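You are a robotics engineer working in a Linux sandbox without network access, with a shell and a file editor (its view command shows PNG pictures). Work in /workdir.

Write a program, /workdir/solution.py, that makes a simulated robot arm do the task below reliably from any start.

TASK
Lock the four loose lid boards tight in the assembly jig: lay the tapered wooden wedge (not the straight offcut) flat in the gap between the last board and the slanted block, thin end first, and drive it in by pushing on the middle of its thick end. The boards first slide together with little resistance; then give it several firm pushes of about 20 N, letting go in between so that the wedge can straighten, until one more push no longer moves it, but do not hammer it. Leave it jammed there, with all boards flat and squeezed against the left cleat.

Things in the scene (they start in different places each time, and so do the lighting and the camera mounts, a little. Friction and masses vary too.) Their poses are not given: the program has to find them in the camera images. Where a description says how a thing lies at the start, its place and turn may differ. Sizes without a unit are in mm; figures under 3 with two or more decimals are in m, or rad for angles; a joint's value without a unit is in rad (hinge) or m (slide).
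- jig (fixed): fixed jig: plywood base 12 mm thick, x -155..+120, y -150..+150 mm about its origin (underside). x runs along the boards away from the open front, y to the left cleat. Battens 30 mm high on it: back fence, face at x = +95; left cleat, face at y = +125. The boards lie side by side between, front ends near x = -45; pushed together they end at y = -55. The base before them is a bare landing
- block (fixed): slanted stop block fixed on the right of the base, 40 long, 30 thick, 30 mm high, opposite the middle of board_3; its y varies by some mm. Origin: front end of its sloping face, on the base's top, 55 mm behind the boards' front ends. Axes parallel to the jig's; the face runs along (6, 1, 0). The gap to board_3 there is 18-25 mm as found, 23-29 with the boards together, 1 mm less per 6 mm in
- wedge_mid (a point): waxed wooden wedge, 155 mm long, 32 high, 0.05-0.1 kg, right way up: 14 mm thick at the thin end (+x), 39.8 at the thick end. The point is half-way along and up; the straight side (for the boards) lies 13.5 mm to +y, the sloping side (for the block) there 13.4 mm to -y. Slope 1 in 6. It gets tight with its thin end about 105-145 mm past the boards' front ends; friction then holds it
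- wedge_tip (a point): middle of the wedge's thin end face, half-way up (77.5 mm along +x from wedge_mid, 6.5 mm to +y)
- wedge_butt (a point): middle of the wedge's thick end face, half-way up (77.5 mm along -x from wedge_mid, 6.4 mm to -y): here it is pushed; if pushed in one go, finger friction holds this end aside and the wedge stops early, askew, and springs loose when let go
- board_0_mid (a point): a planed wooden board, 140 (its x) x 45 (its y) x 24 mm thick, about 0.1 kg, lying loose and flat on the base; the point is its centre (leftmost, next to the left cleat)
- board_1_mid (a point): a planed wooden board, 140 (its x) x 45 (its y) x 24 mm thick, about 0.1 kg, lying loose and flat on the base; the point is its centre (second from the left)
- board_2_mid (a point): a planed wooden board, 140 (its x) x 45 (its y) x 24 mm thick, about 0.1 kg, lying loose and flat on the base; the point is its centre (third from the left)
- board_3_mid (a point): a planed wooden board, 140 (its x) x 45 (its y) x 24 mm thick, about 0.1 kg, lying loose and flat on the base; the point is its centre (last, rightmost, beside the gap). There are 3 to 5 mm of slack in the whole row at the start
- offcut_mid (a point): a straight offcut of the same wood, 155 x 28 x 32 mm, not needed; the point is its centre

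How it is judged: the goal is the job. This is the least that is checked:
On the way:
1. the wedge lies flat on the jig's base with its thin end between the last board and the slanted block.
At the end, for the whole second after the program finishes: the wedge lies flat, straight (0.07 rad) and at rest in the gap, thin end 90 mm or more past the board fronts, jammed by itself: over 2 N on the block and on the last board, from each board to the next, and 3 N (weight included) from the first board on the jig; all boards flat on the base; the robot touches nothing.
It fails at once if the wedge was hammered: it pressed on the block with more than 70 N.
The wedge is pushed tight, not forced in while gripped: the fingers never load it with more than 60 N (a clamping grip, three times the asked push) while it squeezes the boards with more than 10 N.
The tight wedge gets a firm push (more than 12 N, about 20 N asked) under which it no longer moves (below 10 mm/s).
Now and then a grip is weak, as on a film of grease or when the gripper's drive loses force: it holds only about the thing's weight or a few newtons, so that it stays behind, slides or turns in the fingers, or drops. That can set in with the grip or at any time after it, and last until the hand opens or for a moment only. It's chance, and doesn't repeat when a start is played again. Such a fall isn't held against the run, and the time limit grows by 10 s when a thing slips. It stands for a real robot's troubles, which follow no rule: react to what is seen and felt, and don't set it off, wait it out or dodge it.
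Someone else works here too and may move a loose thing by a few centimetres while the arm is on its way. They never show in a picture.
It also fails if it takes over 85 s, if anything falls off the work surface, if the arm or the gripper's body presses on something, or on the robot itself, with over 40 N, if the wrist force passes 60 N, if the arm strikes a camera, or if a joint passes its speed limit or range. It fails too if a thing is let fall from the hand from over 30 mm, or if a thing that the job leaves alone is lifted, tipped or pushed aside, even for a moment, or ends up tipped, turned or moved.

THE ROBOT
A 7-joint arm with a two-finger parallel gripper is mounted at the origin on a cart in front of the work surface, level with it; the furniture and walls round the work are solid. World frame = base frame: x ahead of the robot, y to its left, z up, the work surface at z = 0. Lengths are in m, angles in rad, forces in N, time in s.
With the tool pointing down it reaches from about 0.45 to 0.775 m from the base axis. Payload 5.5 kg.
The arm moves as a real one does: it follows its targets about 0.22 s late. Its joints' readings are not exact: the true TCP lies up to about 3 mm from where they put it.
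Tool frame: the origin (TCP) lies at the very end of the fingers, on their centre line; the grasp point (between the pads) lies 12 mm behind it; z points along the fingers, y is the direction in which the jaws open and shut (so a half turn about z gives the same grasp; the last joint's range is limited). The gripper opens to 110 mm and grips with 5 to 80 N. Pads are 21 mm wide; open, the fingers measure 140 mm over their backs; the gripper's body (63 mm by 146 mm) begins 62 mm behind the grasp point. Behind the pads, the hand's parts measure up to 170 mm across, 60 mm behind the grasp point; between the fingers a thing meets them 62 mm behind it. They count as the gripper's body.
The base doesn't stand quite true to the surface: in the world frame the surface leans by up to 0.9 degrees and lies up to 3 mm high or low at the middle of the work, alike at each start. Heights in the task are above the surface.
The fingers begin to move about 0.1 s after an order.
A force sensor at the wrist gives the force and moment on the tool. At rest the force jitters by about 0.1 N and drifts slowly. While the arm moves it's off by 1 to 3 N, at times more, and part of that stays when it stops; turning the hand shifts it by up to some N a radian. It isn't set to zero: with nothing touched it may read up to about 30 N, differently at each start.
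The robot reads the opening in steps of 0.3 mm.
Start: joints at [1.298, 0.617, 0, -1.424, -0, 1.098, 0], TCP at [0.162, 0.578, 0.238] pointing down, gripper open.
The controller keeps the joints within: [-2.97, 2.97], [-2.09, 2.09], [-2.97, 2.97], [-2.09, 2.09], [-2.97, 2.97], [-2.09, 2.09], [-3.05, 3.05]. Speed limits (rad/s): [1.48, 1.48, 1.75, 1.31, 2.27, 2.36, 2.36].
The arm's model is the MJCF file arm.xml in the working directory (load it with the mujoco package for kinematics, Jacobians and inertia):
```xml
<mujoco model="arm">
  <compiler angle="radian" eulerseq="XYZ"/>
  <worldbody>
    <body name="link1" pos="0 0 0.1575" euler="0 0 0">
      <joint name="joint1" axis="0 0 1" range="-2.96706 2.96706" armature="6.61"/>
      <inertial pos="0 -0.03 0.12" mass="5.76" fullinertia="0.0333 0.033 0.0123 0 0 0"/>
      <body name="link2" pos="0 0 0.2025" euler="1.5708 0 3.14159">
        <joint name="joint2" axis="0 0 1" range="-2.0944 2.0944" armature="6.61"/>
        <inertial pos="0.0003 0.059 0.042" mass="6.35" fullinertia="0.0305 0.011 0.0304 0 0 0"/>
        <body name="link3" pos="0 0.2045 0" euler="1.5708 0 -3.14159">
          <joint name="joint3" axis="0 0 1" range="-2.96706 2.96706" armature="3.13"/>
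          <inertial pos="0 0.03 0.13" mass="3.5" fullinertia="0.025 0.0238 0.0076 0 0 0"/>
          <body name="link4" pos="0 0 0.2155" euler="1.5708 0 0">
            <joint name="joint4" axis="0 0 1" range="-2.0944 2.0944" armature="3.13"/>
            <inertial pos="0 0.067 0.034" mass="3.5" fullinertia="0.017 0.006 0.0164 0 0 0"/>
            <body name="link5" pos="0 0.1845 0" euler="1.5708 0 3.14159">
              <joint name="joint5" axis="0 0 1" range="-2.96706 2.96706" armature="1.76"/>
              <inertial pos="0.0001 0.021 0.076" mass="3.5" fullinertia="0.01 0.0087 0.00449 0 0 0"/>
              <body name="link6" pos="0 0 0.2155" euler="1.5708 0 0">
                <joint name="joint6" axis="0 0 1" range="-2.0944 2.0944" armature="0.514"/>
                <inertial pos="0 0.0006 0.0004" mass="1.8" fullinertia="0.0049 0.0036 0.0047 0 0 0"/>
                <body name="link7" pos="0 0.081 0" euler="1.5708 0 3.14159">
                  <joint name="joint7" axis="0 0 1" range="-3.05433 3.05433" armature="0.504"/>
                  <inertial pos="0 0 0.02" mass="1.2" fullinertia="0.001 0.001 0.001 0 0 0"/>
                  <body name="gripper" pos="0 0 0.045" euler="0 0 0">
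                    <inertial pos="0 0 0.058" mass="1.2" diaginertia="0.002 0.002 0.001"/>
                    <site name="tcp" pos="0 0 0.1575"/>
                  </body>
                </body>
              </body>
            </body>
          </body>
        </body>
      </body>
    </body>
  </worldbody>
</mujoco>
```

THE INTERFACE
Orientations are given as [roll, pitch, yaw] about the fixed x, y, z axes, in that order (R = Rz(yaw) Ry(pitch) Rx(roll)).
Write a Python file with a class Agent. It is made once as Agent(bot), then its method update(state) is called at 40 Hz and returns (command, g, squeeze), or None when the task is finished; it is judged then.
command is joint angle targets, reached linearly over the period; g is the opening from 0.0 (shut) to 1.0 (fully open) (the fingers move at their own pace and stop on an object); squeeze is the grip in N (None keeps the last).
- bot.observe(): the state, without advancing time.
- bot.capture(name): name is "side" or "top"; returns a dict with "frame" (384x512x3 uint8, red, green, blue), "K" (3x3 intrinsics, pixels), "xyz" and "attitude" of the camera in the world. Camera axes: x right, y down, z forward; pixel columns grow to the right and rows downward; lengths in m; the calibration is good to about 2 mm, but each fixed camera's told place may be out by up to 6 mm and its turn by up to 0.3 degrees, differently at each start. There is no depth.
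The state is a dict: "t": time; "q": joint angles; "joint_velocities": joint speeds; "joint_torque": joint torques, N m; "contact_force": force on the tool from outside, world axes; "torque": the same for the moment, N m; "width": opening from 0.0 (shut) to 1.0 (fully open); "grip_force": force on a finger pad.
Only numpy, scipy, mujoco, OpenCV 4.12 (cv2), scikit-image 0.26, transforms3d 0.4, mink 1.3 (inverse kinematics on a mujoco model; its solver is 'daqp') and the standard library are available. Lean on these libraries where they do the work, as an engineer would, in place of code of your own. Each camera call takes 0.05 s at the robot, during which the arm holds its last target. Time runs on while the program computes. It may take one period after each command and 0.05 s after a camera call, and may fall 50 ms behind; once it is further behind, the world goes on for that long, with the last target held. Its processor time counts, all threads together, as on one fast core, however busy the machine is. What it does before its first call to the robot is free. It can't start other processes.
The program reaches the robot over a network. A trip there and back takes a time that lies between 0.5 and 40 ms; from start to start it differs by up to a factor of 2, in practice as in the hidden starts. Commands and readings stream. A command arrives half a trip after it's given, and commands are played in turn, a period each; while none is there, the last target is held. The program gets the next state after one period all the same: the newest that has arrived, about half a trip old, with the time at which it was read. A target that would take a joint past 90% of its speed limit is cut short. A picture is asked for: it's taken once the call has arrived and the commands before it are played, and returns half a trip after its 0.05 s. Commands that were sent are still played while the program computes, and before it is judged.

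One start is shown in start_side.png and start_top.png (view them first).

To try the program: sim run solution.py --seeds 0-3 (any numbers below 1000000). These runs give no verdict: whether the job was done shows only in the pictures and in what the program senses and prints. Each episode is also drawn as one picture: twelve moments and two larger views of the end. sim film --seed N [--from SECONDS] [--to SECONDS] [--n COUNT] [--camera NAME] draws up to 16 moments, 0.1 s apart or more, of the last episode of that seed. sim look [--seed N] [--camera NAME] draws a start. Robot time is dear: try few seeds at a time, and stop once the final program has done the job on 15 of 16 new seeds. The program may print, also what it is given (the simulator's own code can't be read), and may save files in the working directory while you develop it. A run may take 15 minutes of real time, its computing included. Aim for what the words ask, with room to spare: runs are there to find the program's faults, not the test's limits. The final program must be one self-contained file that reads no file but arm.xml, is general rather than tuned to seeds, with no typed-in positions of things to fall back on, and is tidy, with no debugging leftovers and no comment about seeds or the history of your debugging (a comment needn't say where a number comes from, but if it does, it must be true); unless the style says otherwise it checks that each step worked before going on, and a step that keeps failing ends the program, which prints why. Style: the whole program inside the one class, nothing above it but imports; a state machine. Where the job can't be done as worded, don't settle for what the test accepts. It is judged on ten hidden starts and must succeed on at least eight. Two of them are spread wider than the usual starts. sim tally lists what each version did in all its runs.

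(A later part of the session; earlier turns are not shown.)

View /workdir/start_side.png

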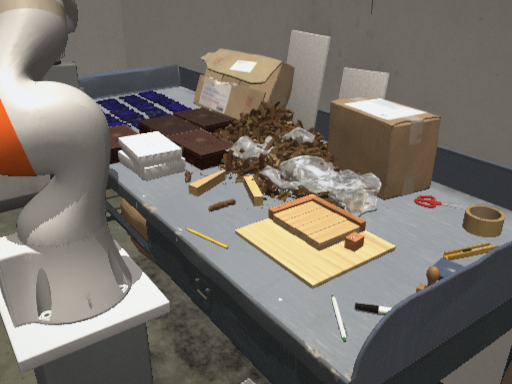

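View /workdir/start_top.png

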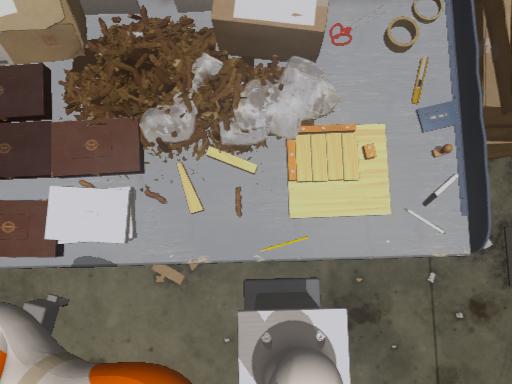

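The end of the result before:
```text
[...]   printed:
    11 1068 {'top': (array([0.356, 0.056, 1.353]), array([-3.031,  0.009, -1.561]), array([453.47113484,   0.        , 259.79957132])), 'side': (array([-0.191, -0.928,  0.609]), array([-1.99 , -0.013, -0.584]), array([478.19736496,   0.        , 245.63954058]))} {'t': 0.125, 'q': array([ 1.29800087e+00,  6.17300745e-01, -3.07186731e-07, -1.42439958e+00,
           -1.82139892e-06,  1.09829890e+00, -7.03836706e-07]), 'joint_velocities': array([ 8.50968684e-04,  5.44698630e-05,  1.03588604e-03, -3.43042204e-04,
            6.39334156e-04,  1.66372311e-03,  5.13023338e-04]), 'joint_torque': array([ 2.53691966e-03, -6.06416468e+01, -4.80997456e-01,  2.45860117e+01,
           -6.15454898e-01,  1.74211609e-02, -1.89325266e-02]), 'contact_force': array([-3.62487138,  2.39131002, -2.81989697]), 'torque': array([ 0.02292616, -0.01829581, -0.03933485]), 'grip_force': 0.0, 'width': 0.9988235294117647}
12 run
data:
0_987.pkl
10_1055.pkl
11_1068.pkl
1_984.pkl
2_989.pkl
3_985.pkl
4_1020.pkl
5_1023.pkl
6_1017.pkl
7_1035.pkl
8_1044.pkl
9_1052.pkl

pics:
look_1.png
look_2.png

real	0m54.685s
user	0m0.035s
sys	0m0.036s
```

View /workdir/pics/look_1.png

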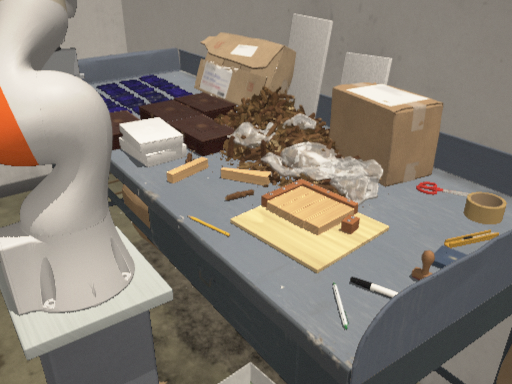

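```bash
cd /workdir; cd data; i=0; for p in 985 987 984 989 1017 1020 1023 1035 1044 1052 1055 1068; do mv *_$p.pkl s$i.pkl; i=$((i+1)); done; cd ..
python -c "
import cv2,pickle,numpy as np
D=[pickle.load(open(f'data/s{i}.pkl','rb')) for i in range(12)]
for n,sl in(('top',np.s_[90:260,130:430]),('side',np.s_[140:310,140:440])):
  a=[cv2.resize(d[n]['frame'][sl][...,::-1],None,fx=2,fy=2,interpolation=cv2.INTER_CUBIC) for d in D]
  cv2.imwrite(n+'.png',np.vstack([np.hstack(a[i:i+3]) for i in range(0,12,3)]))
print(D[0]['top']['K'],D[0]['side']['K'])"
```

View /workdir/top.png

View /workdir/side.png

```text
[[453.47113484   0.         259.79957132]
 [  0.         453.47113484 189.38951814]
 [  0.           0.           1.        ]] [[478.19736496   0.         245.63954058]
 [  0.         478.19736496 194.96810165]
 [  0.           0.           1.        ]]
```

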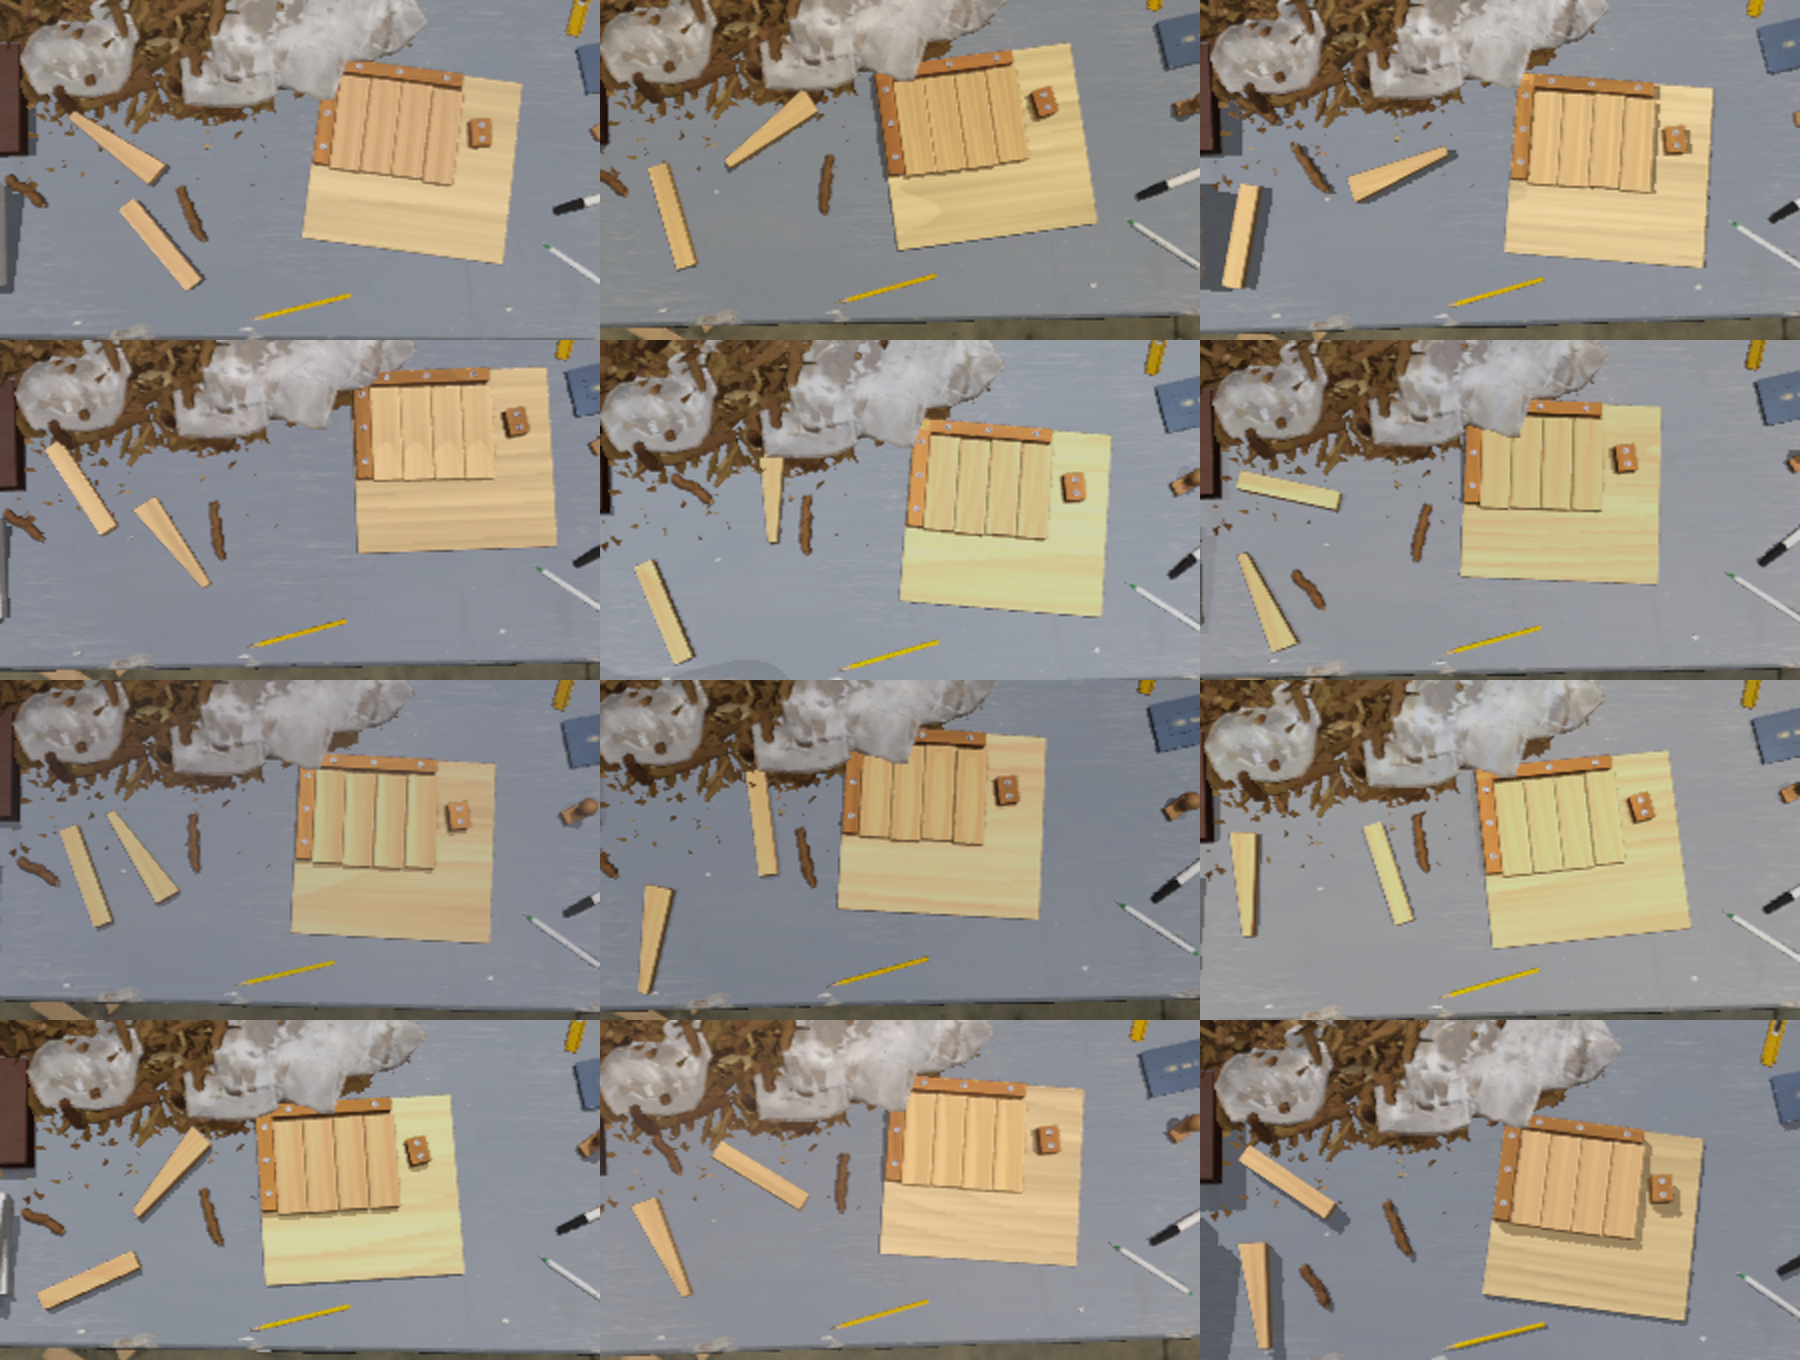

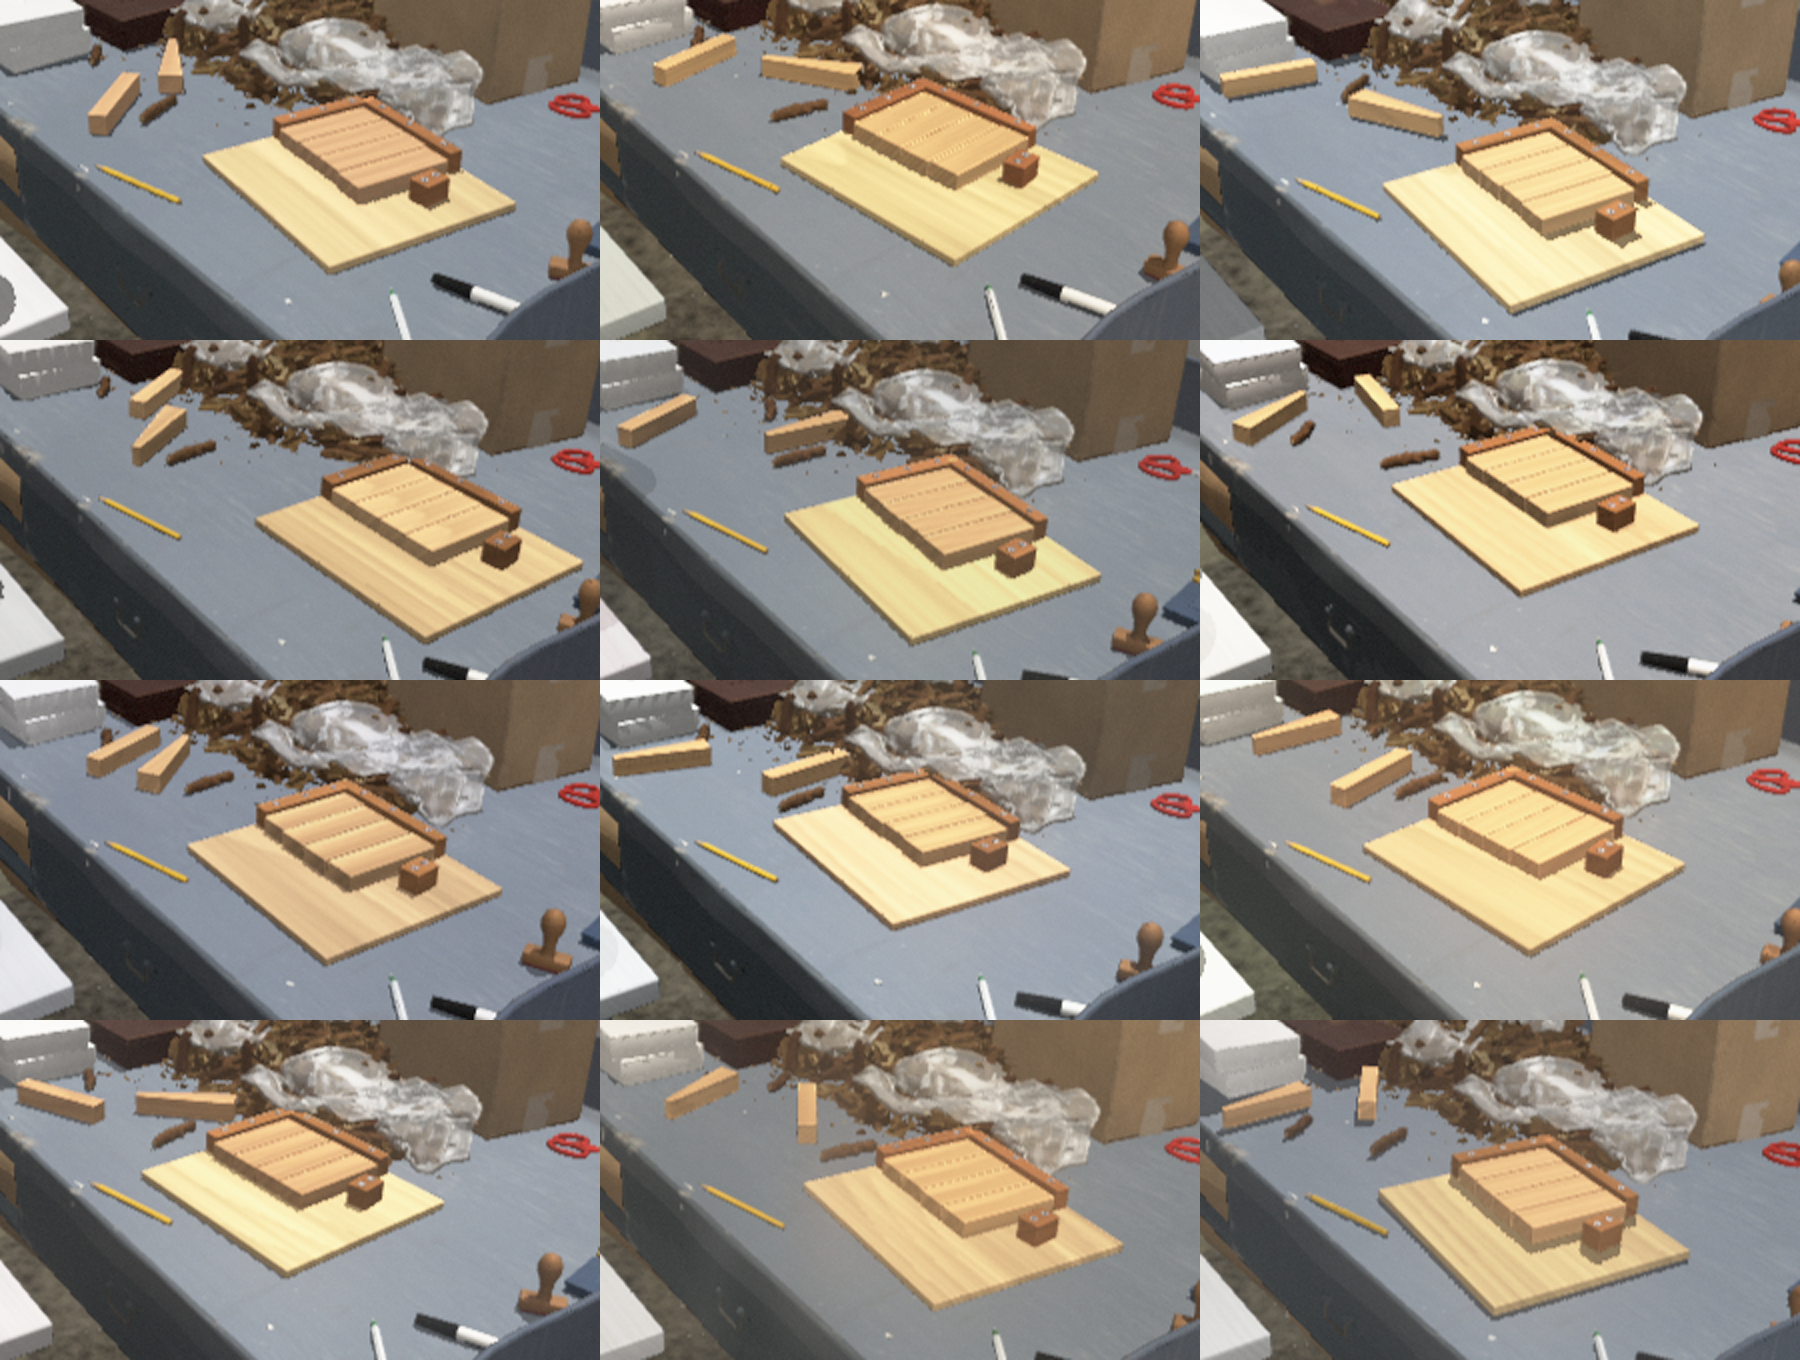

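```bash
cd /workdir; cat > u.py <<'E'
import cv2,pickle,numpy as np
from scipy.spatial.transform import Rotation as Ro
def load(i): return pickle.load(open(f'data/s{i}.pkl','rb'))
def proj(c,P):
    R=Ro.from_euler('xyz',c['attitude']).as_matrix(); p=(P-c['xyz'])@R@c['K'].T
    return p[...,:2]/p[...,2:]
def rect(c,x0,x1,y0,y1,z,r=.001):
    X,Y=np.meshgrid(np.arange(x1,x0,-r),np.arange(y1,y0,-r),indexing='ij')
    uv=proj(c,np.dstack([X,Y,X*0+z])).astype('f4')
    return cv2.remap(c['frame'],uv[...,0],uv[...,1],cv2.INTER_CUBIC)
E
python -c "
from u import *
D=[load(i) for i in range(12)]
for n in('top','side'):
  R=[rect(d[n],.3,.85,-.55,.55,0) for d in D]
  cv2.imwrite('r_'+n+'.png',R[4][...,::-1])
  for box in ((.36,.45,-.12,.12),(.72,.85,.1,.35)):
    G=[rect(d[n],*box,0).astype('f4') for d in D];G=[g[...,0]-g[...,2] for g in G]
    s=np.array([np.unravel_index(cv2.matchTemplate(g,G[0][18:-18,18:-18],cv2.TM_CCOEFF_NORMED).argmax(),(37,37)) if g.shape==G[0].shape else 0 for g in G])
    print(n,box,np.round(s-s.mean(0)).T)
cv2.imwrite('z.png',np.vstack([cv2.imread('r_top.png'),cv2.imread('r_side.png')]))
f=D[11]['top']['frame'];g=D[11]['side']['frame']
cv2.imwrite('z2.png',cv2.resize(np.hstack([f[130:250,270:400],g[180:300,260:400]])[...,::-1],None,fx=7,fy=7,interpolation=cv2.INTER_NEAREST))
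"
```

View /workdir/z.png

View /workdir/z2.png

```text
top (0.36, 0.45, -0.12, 0.12) [[ -8.   1.  10.  -4.  -1.  -3.   5.  -1.   6. -10.   3.   4.]
 [  0. -18.  13.   6.  -8.   1. -17.   1. -18.  -1.  18.  18.]]
top (0.72, 0.85, 0.1, 0.35) [[-4.  6. -6.  1.  8.  1. -0. -1. -1. -9.  1.  8.]
 [ 2. -6. -2.  4.  0.  2. -0. -0.  4. -2. -2.  0.]]
side (0.36, 0.45, -0.12, 0.12) [[-10.   2.   8.   0.   5. -15.   0.  -4.   6.   8.  -9.   8.]
 [ 13.  -5.  -5.  15.  -5.  -1.  -5.   4.  -5.  -5.   0.  -5.]]
side (0.72, 0.85, 0.1, 0.35) [[  7.   5.  -6.   3.   7.  -2. -10.  -1.   5.  10.  -4.  -9.]
 [  7.  17. -11.  12.  10. -10.  -6. -11.  17.  -4. -11. -11.]]
```

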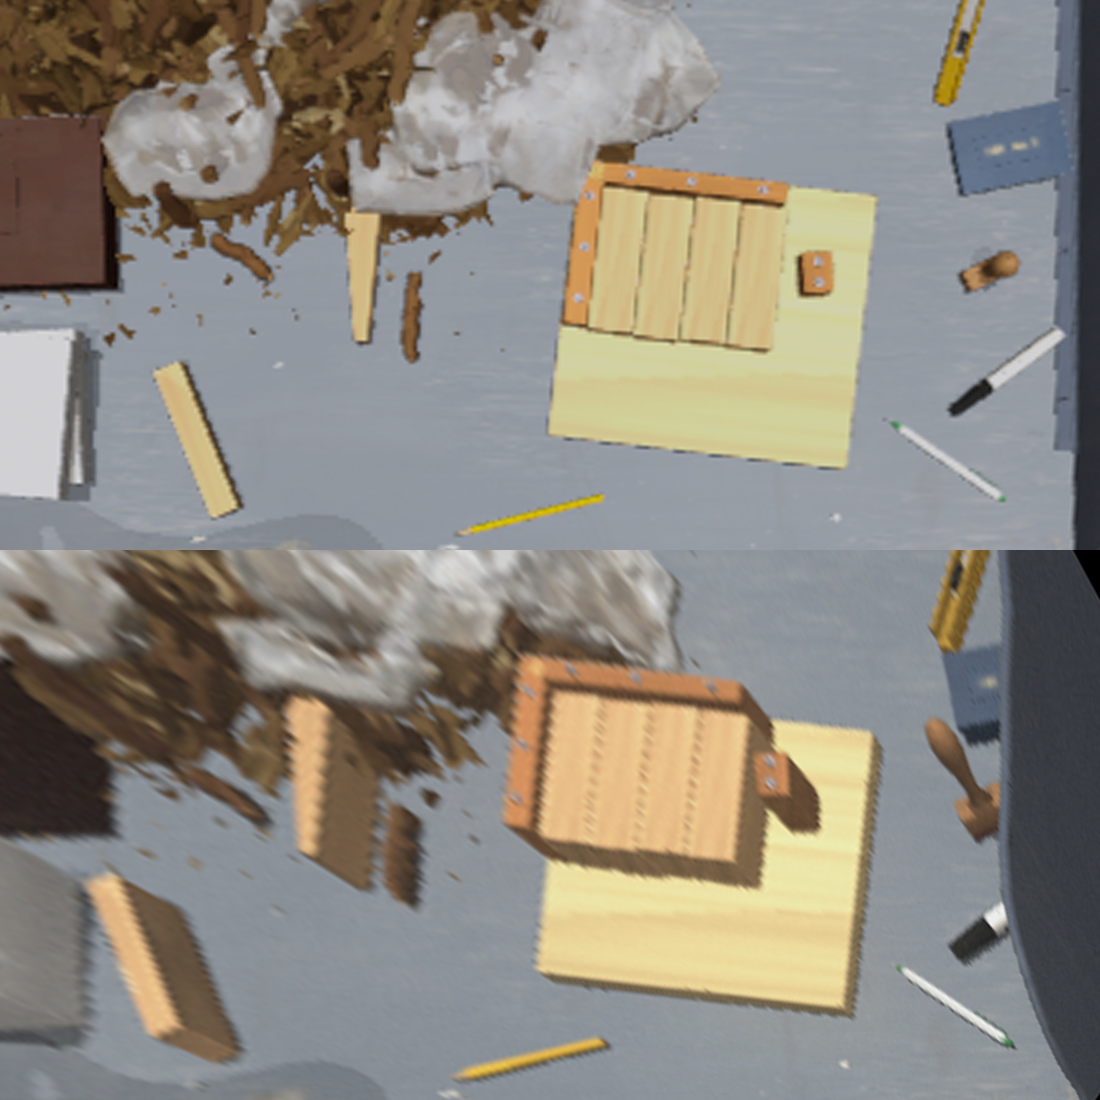

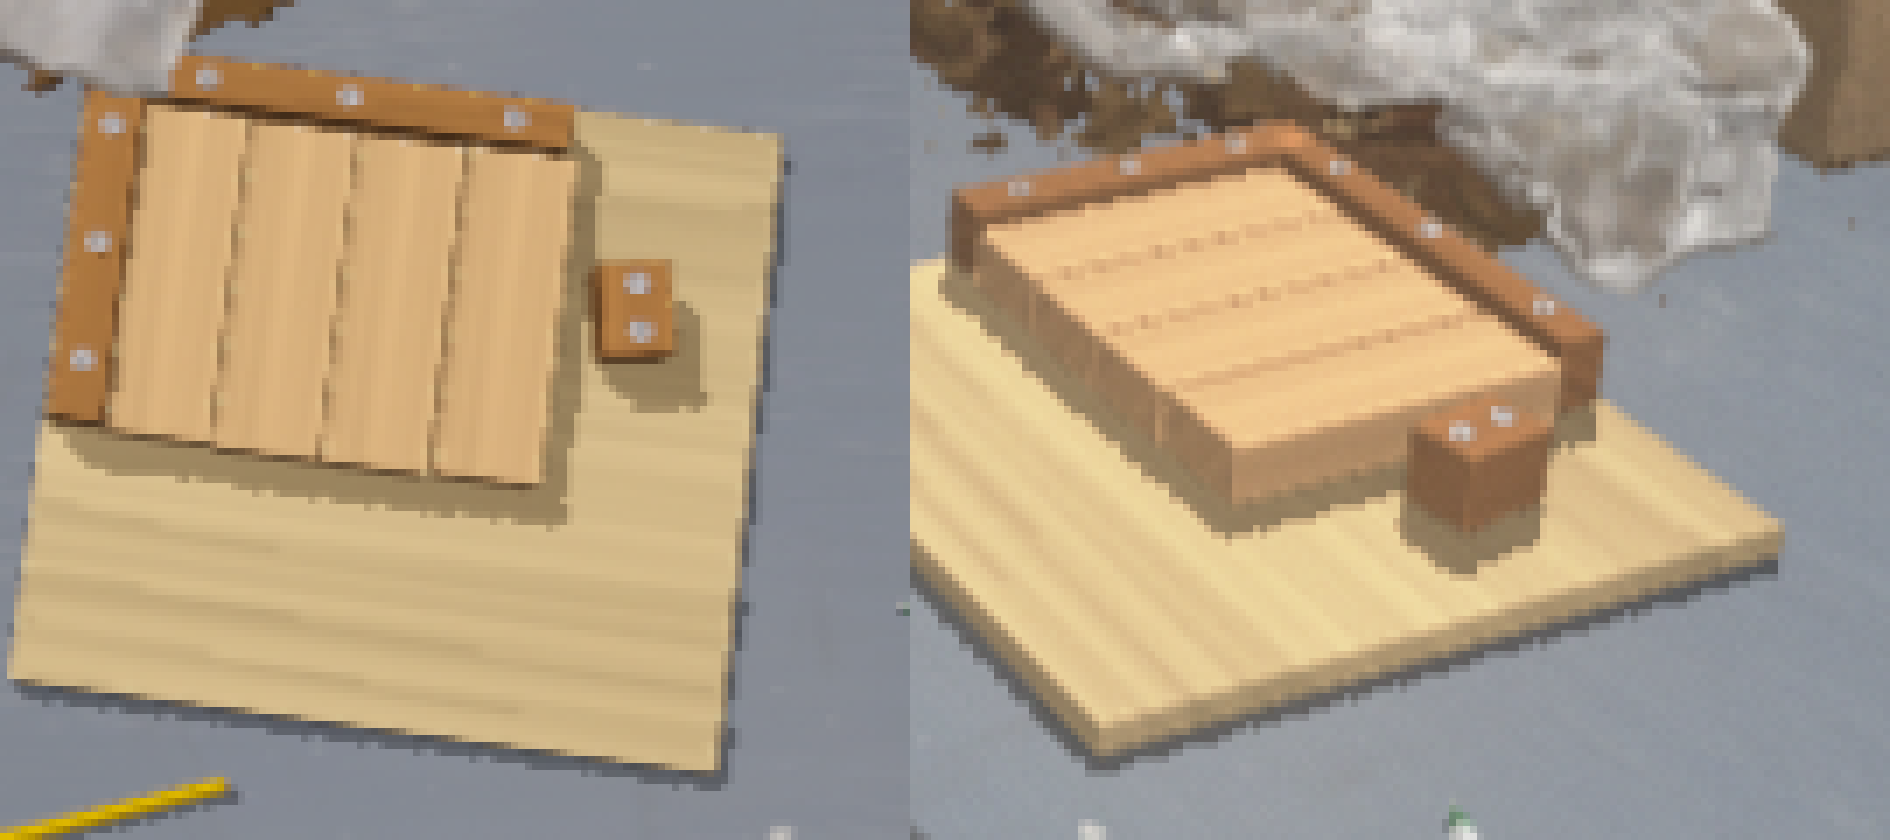

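```bash
cd /workdir; cat > vis.part <<'E'
    # ------------------------------------------------------------------ geometry

    @staticmethod
    def place(pose, points):
        """Points of a thing at pose (x, y, z, yaw[, pitch]) in the parent frame."""
        pitch = pose[4] if len(pose) > 4 else 0.0
        return np.asarray(points) @ euler2mat(0.0, pitch, pose[3]).T + pose[:3]

    @staticmethod
    def local(pose, points):
        """World points in the frame of a level thing."""
        return (np.asarray(points) - pose[:3]) @ euler2mat(0.0, 0.0, pose[3])

    @staticmethod
    def wrap(angle):
        return (angle + np.pi) % (2 * np.pi) - np.pi

    @staticmethod
    def prism(outline, low, high):
        """Bottom and top corners of an upright prism with an anticlockwise outline."""
        return np.array([[(x, y, z) for x, y in outline] for z in (low, high)])

    def block_corners(self, block_y):
        """The stop block in the jig's frame."""
        pose = [self.BLOCK_X, block_y, 0.0, self.SLANT]
        return self.place(pose, self.prism(self.BLOCK, self.BASE_TOP, self.BATTEN_TOP))

    @staticmethod
    def edge_points(corners, eye, spacing):
        """Points along those edges of a prism that face the eye, and their directions."""
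        low, high = corners
        along = np.roll(high, -1, axis=0) - high
        facing = np.sum(np.cross(along, high - low) * (eye - high), axis=1) > 0
        edges = [(a, d) for a, d in zip(high, along)]
        if eye[2] - high[0, 2] < np.linalg.norm(eye[:2] - high[0, :2]):
            edges += [(a, d) for a, d in zip(low[facing], along[facing])]
            edges += [(a, b - a) for a, b, seen in zip(low, high, facing | np.roll(facing, 1)) if seen]
        points, directions = [], []
        for start, span in edges:
            length = np.linalg.norm(span)
            count = max(1, round(length / spacing))
            if length > 0.013:
                points += [start + span * (i + 0.5) / count for i in range(count)]
                directions += [span / length] * count
        return np.array(points), np.array(directions)

    @staticmethod
    def hidden(points, eye, prisms):
        """Which points lie behind one of the level prisms, seen from the eye."""
        rays = (eye - points) / (eye[2] - points[:, 2:])
        covered = np.zeros(len(points), bool)
        for low, high in prisms:
            along = np.roll(high, -1, axis=0) - high
            inward = np.cross([0.0, 0.0, 1.0], along)
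            for z in np.linspace(low[0, 2], high[0, 2], 12):
                rise = z - points[:, 2:]
                depth = np.einsum("nkj,kj->nk", (points + rise * rays)[:, None] - high, inward)
                covered |= (rise[:, 0] > 0.001) & (depth > 0).all(axis=1)
        return covered

    # ------------------------------------------------------------------ vision

    def take_pictures(self):
        views = {}
        for name in self.CAMERAS:
            shot = self.bot.capture(name)
            views[name] = {"image": shot["frame"].astype(np.float32), "K": np.array(shot["K"]),
                           "xyz": np.array(shot["xyz"]), "R": euler2mat(*shot["attitude"])}
        return {name: self.corrected(view, self.camera_fix[name]) for name, view in views.items()}

    @staticmethod
    def corrected(view, fix):
        """The view with its camera shifted by fix[:3] and turned by fix[3:]."""
        return {**view, "xyz": view["xyz"] + fix[:3], "R": euler2mat(*fix[3:]) @ view["R"]}

    @staticmethod
    def project(view, points):
        pixels = (points - view["xyz"]) @ view["R"] @ view["K"].T
        return pixels[..., :2] / pixels[..., 2:]

    @staticmethod
    def sample(image, pixels):
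        pixels = pixels.astype(np.float32)
        return cv2.remap(image, pixels[..., 0], pixels[..., 1], cv2.INTER_LINEAR,
                         borderMode=cv2.BORDER_REPLICATE)

    def plan_view(self, view, z):
        """The picture laid on the level plane at height z; columns run along x, rows along y."""
        return self.sample(view["image"], self.project(view, self.grid + [0.0, 0.0, z]))

    def cells(self, points):
        return (np.asarray(points)[..., :2] - self.grid[0, 0, :2]) / self.CELL

    def footprint(self, outline):
        mask = np.zeros(self.grid.shape[:2], np.uint8)
        return cv2.fillConvexPoly(mask, np.round(self.cells(outline)).astype(np.int32), 1) > 0

    def woodness(self, plan):
        """0..1: how much each cell looks like pale wood."""
        red, green, blue = np.moveaxis(plan, -1, 0)
        warm = np.clip(((red - blue) / (red + 1) - 0.08) / 0.12, 0, 1)
        return warm * np.clip((green / self.wood_green - 0.55) / 0.2, 0, 1)

    def contrast(self, view, points, directions, offsets):
        """Colour step across each edge point at the offsets (pixels); also its pixel and normal."""
        pixels = self.project(view, points)
        along = self.project(view, points + 0.002 * directions) - pixels
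        along /= np.linalg.norm(along, axis=1, keepdims=True)
        normals = along[:, ::-1] * [1, -1]
        line = pixels[:, None] + offsets[:, None] * normals[:, None]
        step = sum(self.sample(view["image"], line + (k * along + 0.7 * normals)[:, None])
                   - self.sample(view["image"], line + (k * along - 0.7 * normals)[:, None])
                   for k in (-1.5, -0.5, 0.5, 1.5))
        return np.linalg.norm(step, axis=-1) / 4, pixels, normals

    def match_edges(self, view, points, directions, reach):
        """The nearest strong picture edge for each model point: pixel, weighted normal."""
        offsets = np.arange(-reach, reach + 0.01, 0.2)
        step, pixels, normals = self.contrast(view, points, directions, offsets)
        best = np.argmax(step * np.exp(-0.5 * (offsets / reach) ** 2), axis=1)
        weight = np.sqrt(np.clip(step[np.arange(len(best)), best] / 40, 0, 1))
        return pixels + offsets[best, None] * normals, normals * weight[:, None]

    def rough_jig(self, view):
        """Pose of the jig and y of its block from colours in the top view, or None."""
        plan = self.plan_view(view, self.BASE_TOP)
        red, green, blue = np.moveaxis(plan, -1, 0)
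        warm = ((red - blue > 0.15 * red) & (red > 0.9 * np.median(red))).astype(np.uint8)
        warm = cv2.morphologyEx(warm, cv2.MORPH_CLOSE, np.ones((3, 3)))
        solid = cv2.morphologyEx(warm, cv2.MORPH_OPEN, cv2.getStructuringElement(cv2.MORPH_ELLIPSE, (23, 23)))
        contours = cv2.findContours(solid, cv2.RETR_EXTERNAL, cv2.CHAIN_APPROX_NONE)[0]
        if not contours:
            return None
        self.wood_green = np.median(green[solid > 0])
        centre, size, angle = cv2.minAreaRect(max(contours, key=cv2.contourArea))
        if not 0.24 < min(size) * self.CELL < max(size) * self.CELL < 0.35:
            return None
        plan = self.plan_view(view, self.BATTEN_TOP)
        orange = np.clip((plan[..., 0] - plan[..., 1]) / (plan[..., 0] + 1), 0, 0.3)
        best = (-np.inf, None, None)
        for yaw in np.radians(angle) + np.arange(4) * np.pi / 2:
            pose = np.array([*(self.grid[0, 0, :2] + np.array(centre) * self.CELL), 0.0, self.wrap(yaw)])
            pose[:3] = self.place(pose, -np.append(np.mean(self.BASE, axis=0), 0.0))
            battens = sum(orange[self.footprint(self.place(pose, self.prism(outline, 0, 0)[0]))].mean()
                          for outline in (self.CLEAT, self.FENCE))
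            for block_y in self.ROW_END - np.arange(0.019, 0.034, 0.001):
                score = battens + orange[self.footprint(self.place(pose, self.block_corners(block_y)[1]))].mean()
                if score > best[0]:
                    best = (score, pose, block_y)
        return best[1:]

    def jig_prisms(self, jig, block_y):
        """Base, block, cleat, fence and the row of boards in the world."""
        parts = [self.prism(self.BASE, 0.0, self.BASE_TOP), self.block_corners(block_y),
                 self.prism(self.CLEAT, self.BASE_TOP, self.BATTEN_TOP),
                 self.prism(self.FENCE, self.BASE_TOP, self.BATTEN_TOP),
                 self.prism(self.ROW, self.BASE_TOP, self.ROW_TOP)]
        return [self.place(jig, part) for part in parts]

    def fit_jig(self, views):
        """Fit jig, block and both cameras' pose errors together; False if the jig is not seen."""
        rough = self.rough_jig(views["top"])
        if rough is None:
            return False
        jig, block_y = rough
        prisms = self.jig_prisms(jig, block_y)
        model, shifts = {}, {}
        for name, view in views.items():
            parts = [self.edge_points(prism, view["xyz"], 0.012) for prism in prisms[:4]]
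            points, directions = (np.vstack(part) for part in zip(*parts))
            on_block = np.repeat([0, 1, 0, 0], [len(part[0]) for part in parts])
            seen = ~self.hidden(points, view["xyz"], prisms)
            points, directions, on_block = points[seen], directions[seen], on_block[seen]
            model[name] = self.local(jig, points), directions, on_block[:, None] * [0.0, 1.0, 0.0]
            offsets = np.arange(-13, 13.1, 0.5)
            step, _, normals = self.contrast(view, points, directions, offsets)
            trials = np.mgrid[-8:8.1:0.5, -8:8.1:0.5].reshape(2, -1).T
            index = np.round((normals @ trials.T - offsets[0]) / 0.5).astype(int)
            shifts[name] = trials[np.sqrt(np.take_along_axis(step, index, axis=1)).sum(axis=0).argmax()]

        def state(p, i, name):
            points, _, slide = model[name]
            return (self.corrected(views[name], p[5 + 6 * i:11 + 6 * i]),
                    self.place(jig + p[:4], points + p[4] * slide))

        def residuals(p, matches):
            misses = [np.sum((self.project(*state(p, i, name)) - pixels) * normals, axis=1)
                      for i, (name, (pixels, normals)) in enumerate(zip(views, matches))]
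            return np.concatenate(misses + [0.3 * p / spread])

        spread = np.array([0.1, 0.1, 0.003, 0.3, 0.01] + ([0.003] * 3 + [0.0025] * 3) * len(views))
        p = np.zeros(len(spread))
        for reach in (2.4, 1.6, 1.2):
            matches = []
            for i, name in enumerate(views):
                view, points = state(p, i, name)
                view["K"] = view["K"].copy()
                view["K"][:2, 2] += shifts.pop(name, 0.0)
                matches.append(self.match_edges(view, points, model[name][1], reach))
            p = least_squares(residuals, p, x_scale=spread, loss="soft_l1", f_scale=0.4,
                              max_nfev=8, args=(matches,)).x
        self.jig, self.block_y = jig + p[:4], block_y + p[4]
        self.camera_fix = dict(zip(views, p[5:].reshape(-1, 6)))
        return np.median(np.abs(residuals(p, matches))) < 0.5
E
cat > head.part <<'E'
import cv2
import mink
import mujoco
import numpy as np
from scipy.optimize import least_squares
from transforms3d.euler import euler2mat


class Agent:
    CAMERAS = ("top", "side")
    CELL = 0.003
    BASE = [(-0.155, -0.15), (0.12, -0.15), (0.12, 0.15), (-0.155, 0.15)]
    CLEAT = [(-0.045, 0.125), (0.12, 0.125), (0.12, 0.15), (-0.045, 0.15)]
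    FENCE = [(0.095, -0.055), (0.12, -0.055), (0.12, 0.125), (0.095, 0.125)]
    ROW = [(-0.045, -0.058), (0.095, -0.058), (0.095, 0.125), (-0.045, 0.125)]
    BLOCK = [(0.0, -0.03), (0.04, -0.03), (0.04, 0.0), (0.0, 0.0)]
    BASE_TOP, ROW_TOP, BATTEN_TOP = 0.012, 0.036, 0.042
    ROW_FRONT, ROW_END, BLOCK_X = -0.045, -0.055, 0.01
    SLANT = np.arctan(1 / 6)
    def __init__(self,bot):
        self.bot=bot
        self.camera_fix = {name: np.zeros(6) for name in self.CAMERAS}
        x, y = np.meshgrid(np.arange(0.3, 0.87, self.CELL), np.arange(-0.55, 0.55, self.CELL))
        self.grid = np.dstack([x, y, np.zeros_like(x)])

E
cat > t1.py <<'E'
from u import *
import time
exec(open('head.part').read()+open('vis.part').read())
class Bot:
    def __init__(s,d): s.d=d
    def capture(s,n): return s.d[n]
def draw(a,v,prisms,c,half=60,k=5):
    u=a.project(v,c).astype(int); o=u-half
    im=cv2.resize(v['image'][o[1]:o[1]+2*half,o[0]:o[0]+2*half].astype('u1')[...,::-1],None,fx=k,fy=k,interpolation=cv2.INTER_CUBIC)
    for pr in prisms:
        for p in a.project(v,a.edge_points(pr,v['xyz'],.008)[0]):
            cv2.circle(im,tuple(np.round((p-o+.5)*k-.5).astype(int).tolist()),1,(255,0,0),-1)
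    return im
if __name__=='__main__':
  ims=[]
  for i in range(12):
    a=Agent(Bot(load(i)));t=time.process_time();ok=a.fit_jig(a.take_pictures())
    print(i,ok,round(time.process_time()-t,2),a.jig.round(4),round(a.block_y,4),[(1000*f).round(1).tolist() for f in a.camera_fix.values()],a.wood_green)
    V=a.take_pictures()
    if i in(0,2,11): ims.append(np.vstack([draw(a,V[n],a.jig_prisms(a.jig,a.block_y),a.jig[:3]+[-.02,0,.02],65) for n in V]))
  cv2.imwrite('z.png',np.hstack(ims))
E
OMP_NUM_THREADS=1 python t1.py
```

View /workdir/z.png

```text
0 True 0.31 [ 0.5812 -0.1485 -0.0121 -0.1247] -0.0779 [[0.4, -4.3, 3.3, 5.7, 0.7, 2.2], [-0.4, 4.3, 1.3, -10.2, -3.8, -0.4]] 180.97461
1 True 0.24 [ 0.5688 -0.1273 -0.0113  0.1181] -0.0818 [[3.9, -3.4, 8.7, 1.2, 0.4, 1.0], [-3.9, 3.4, 0.1, -4.7, -0.2, 2.4]] 178.75
2 True 0.2 [ 0.5411 -0.1597 -0.0035 -0.1039] -0.0772 [[0.2, -2.9, 12.6, 5.1, 1.9, -0.4], [-0.2, 2.9, -1.2, -8.3, -3.2, 1.6]] 190.7207
3 True 0.19 [ 0.6226 -0.2124 -0.0098  0.0253] -0.0814 [[3.0, -3.0, 11.6, 14.9, 0.1, 0.6], [-3.0, 3.0, -0.1, -1.1, -0.9, 2.6]] 180.49219
4 True 0.19 [ 0.5576 -0.1678 -0.0143 -0.1049] -0.0817 [[2.1, -3.9, 5.9, 0.7, -1.1, 5.4], [-2.1, 3.9, 0.6, -12.4, -0.9, -0.5]] 198.4375
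5 True 0.17 [ 0.5884 -0.0952 -0.0087 -0.0551] -0.0813 [[0.7, 0.4, 3.1, -1.9, -1.9, 5.3], [-0.7, -0.4, 1.2, -9.8, 0.3, -3.7]] 187.05908
6 True 0.18 [ 0.5546 -0.143  -0.0072 -0.0319] -0.0803 [[-0.2, 1.1, 4.7, 2.1, -0.7, -1.0], [0.2, -1.1, 0.4, -7.6, 2.8, 0.4]] 168.4961
7 True 0.17 [ 0.5815 -0.0806 -0.006  -0.0691] -0.077 [[0.1, 1.6, 3.7, 0.3, 0.8, 1.7], [-0.1, -1.6, 0.6, -4.9, -1.7, -2.6]] 173.60742
8 True 0.18 [ 0.5616 -0.1322 -0.0066  0.0742] -0.0812 [[1.3, -1.6, 3.8, -1.4, -1.2, 3.5], [-1.3, 1.6, 0.7, -4.2, -1.5, -1.1]] 197.19922
9 True 0.16 [ 0.5581 -0.0698 -0.0051  0.0683] -0.0774 [[-2.4, 0.1, 1.2, -4.1, 0.9, 1.7], [2.4, -0.1, 2.3, -7.2, -3.5, -6.5]] 193.31836
10 True 0.16 [ 0.5763 -0.1445 -0.0104 -0.09  ] -0.0827 [[1.1, 0.7, 2.4, 0.3, -0.1, 3.0], [-1.1, -0.7, 1.8, -11.3, 0.4, -2.1]] 187.55908
11 True 0.18 [ 0.5387 -0.1254 -0.0048 -0.1106] -0.0792 [[5.8, -0.2, 12.5, 4.8, -1.3, 7.6], [-5.8, 0.2, -0.8, -6.4, -2.8, -0.8]] 175.84375
```

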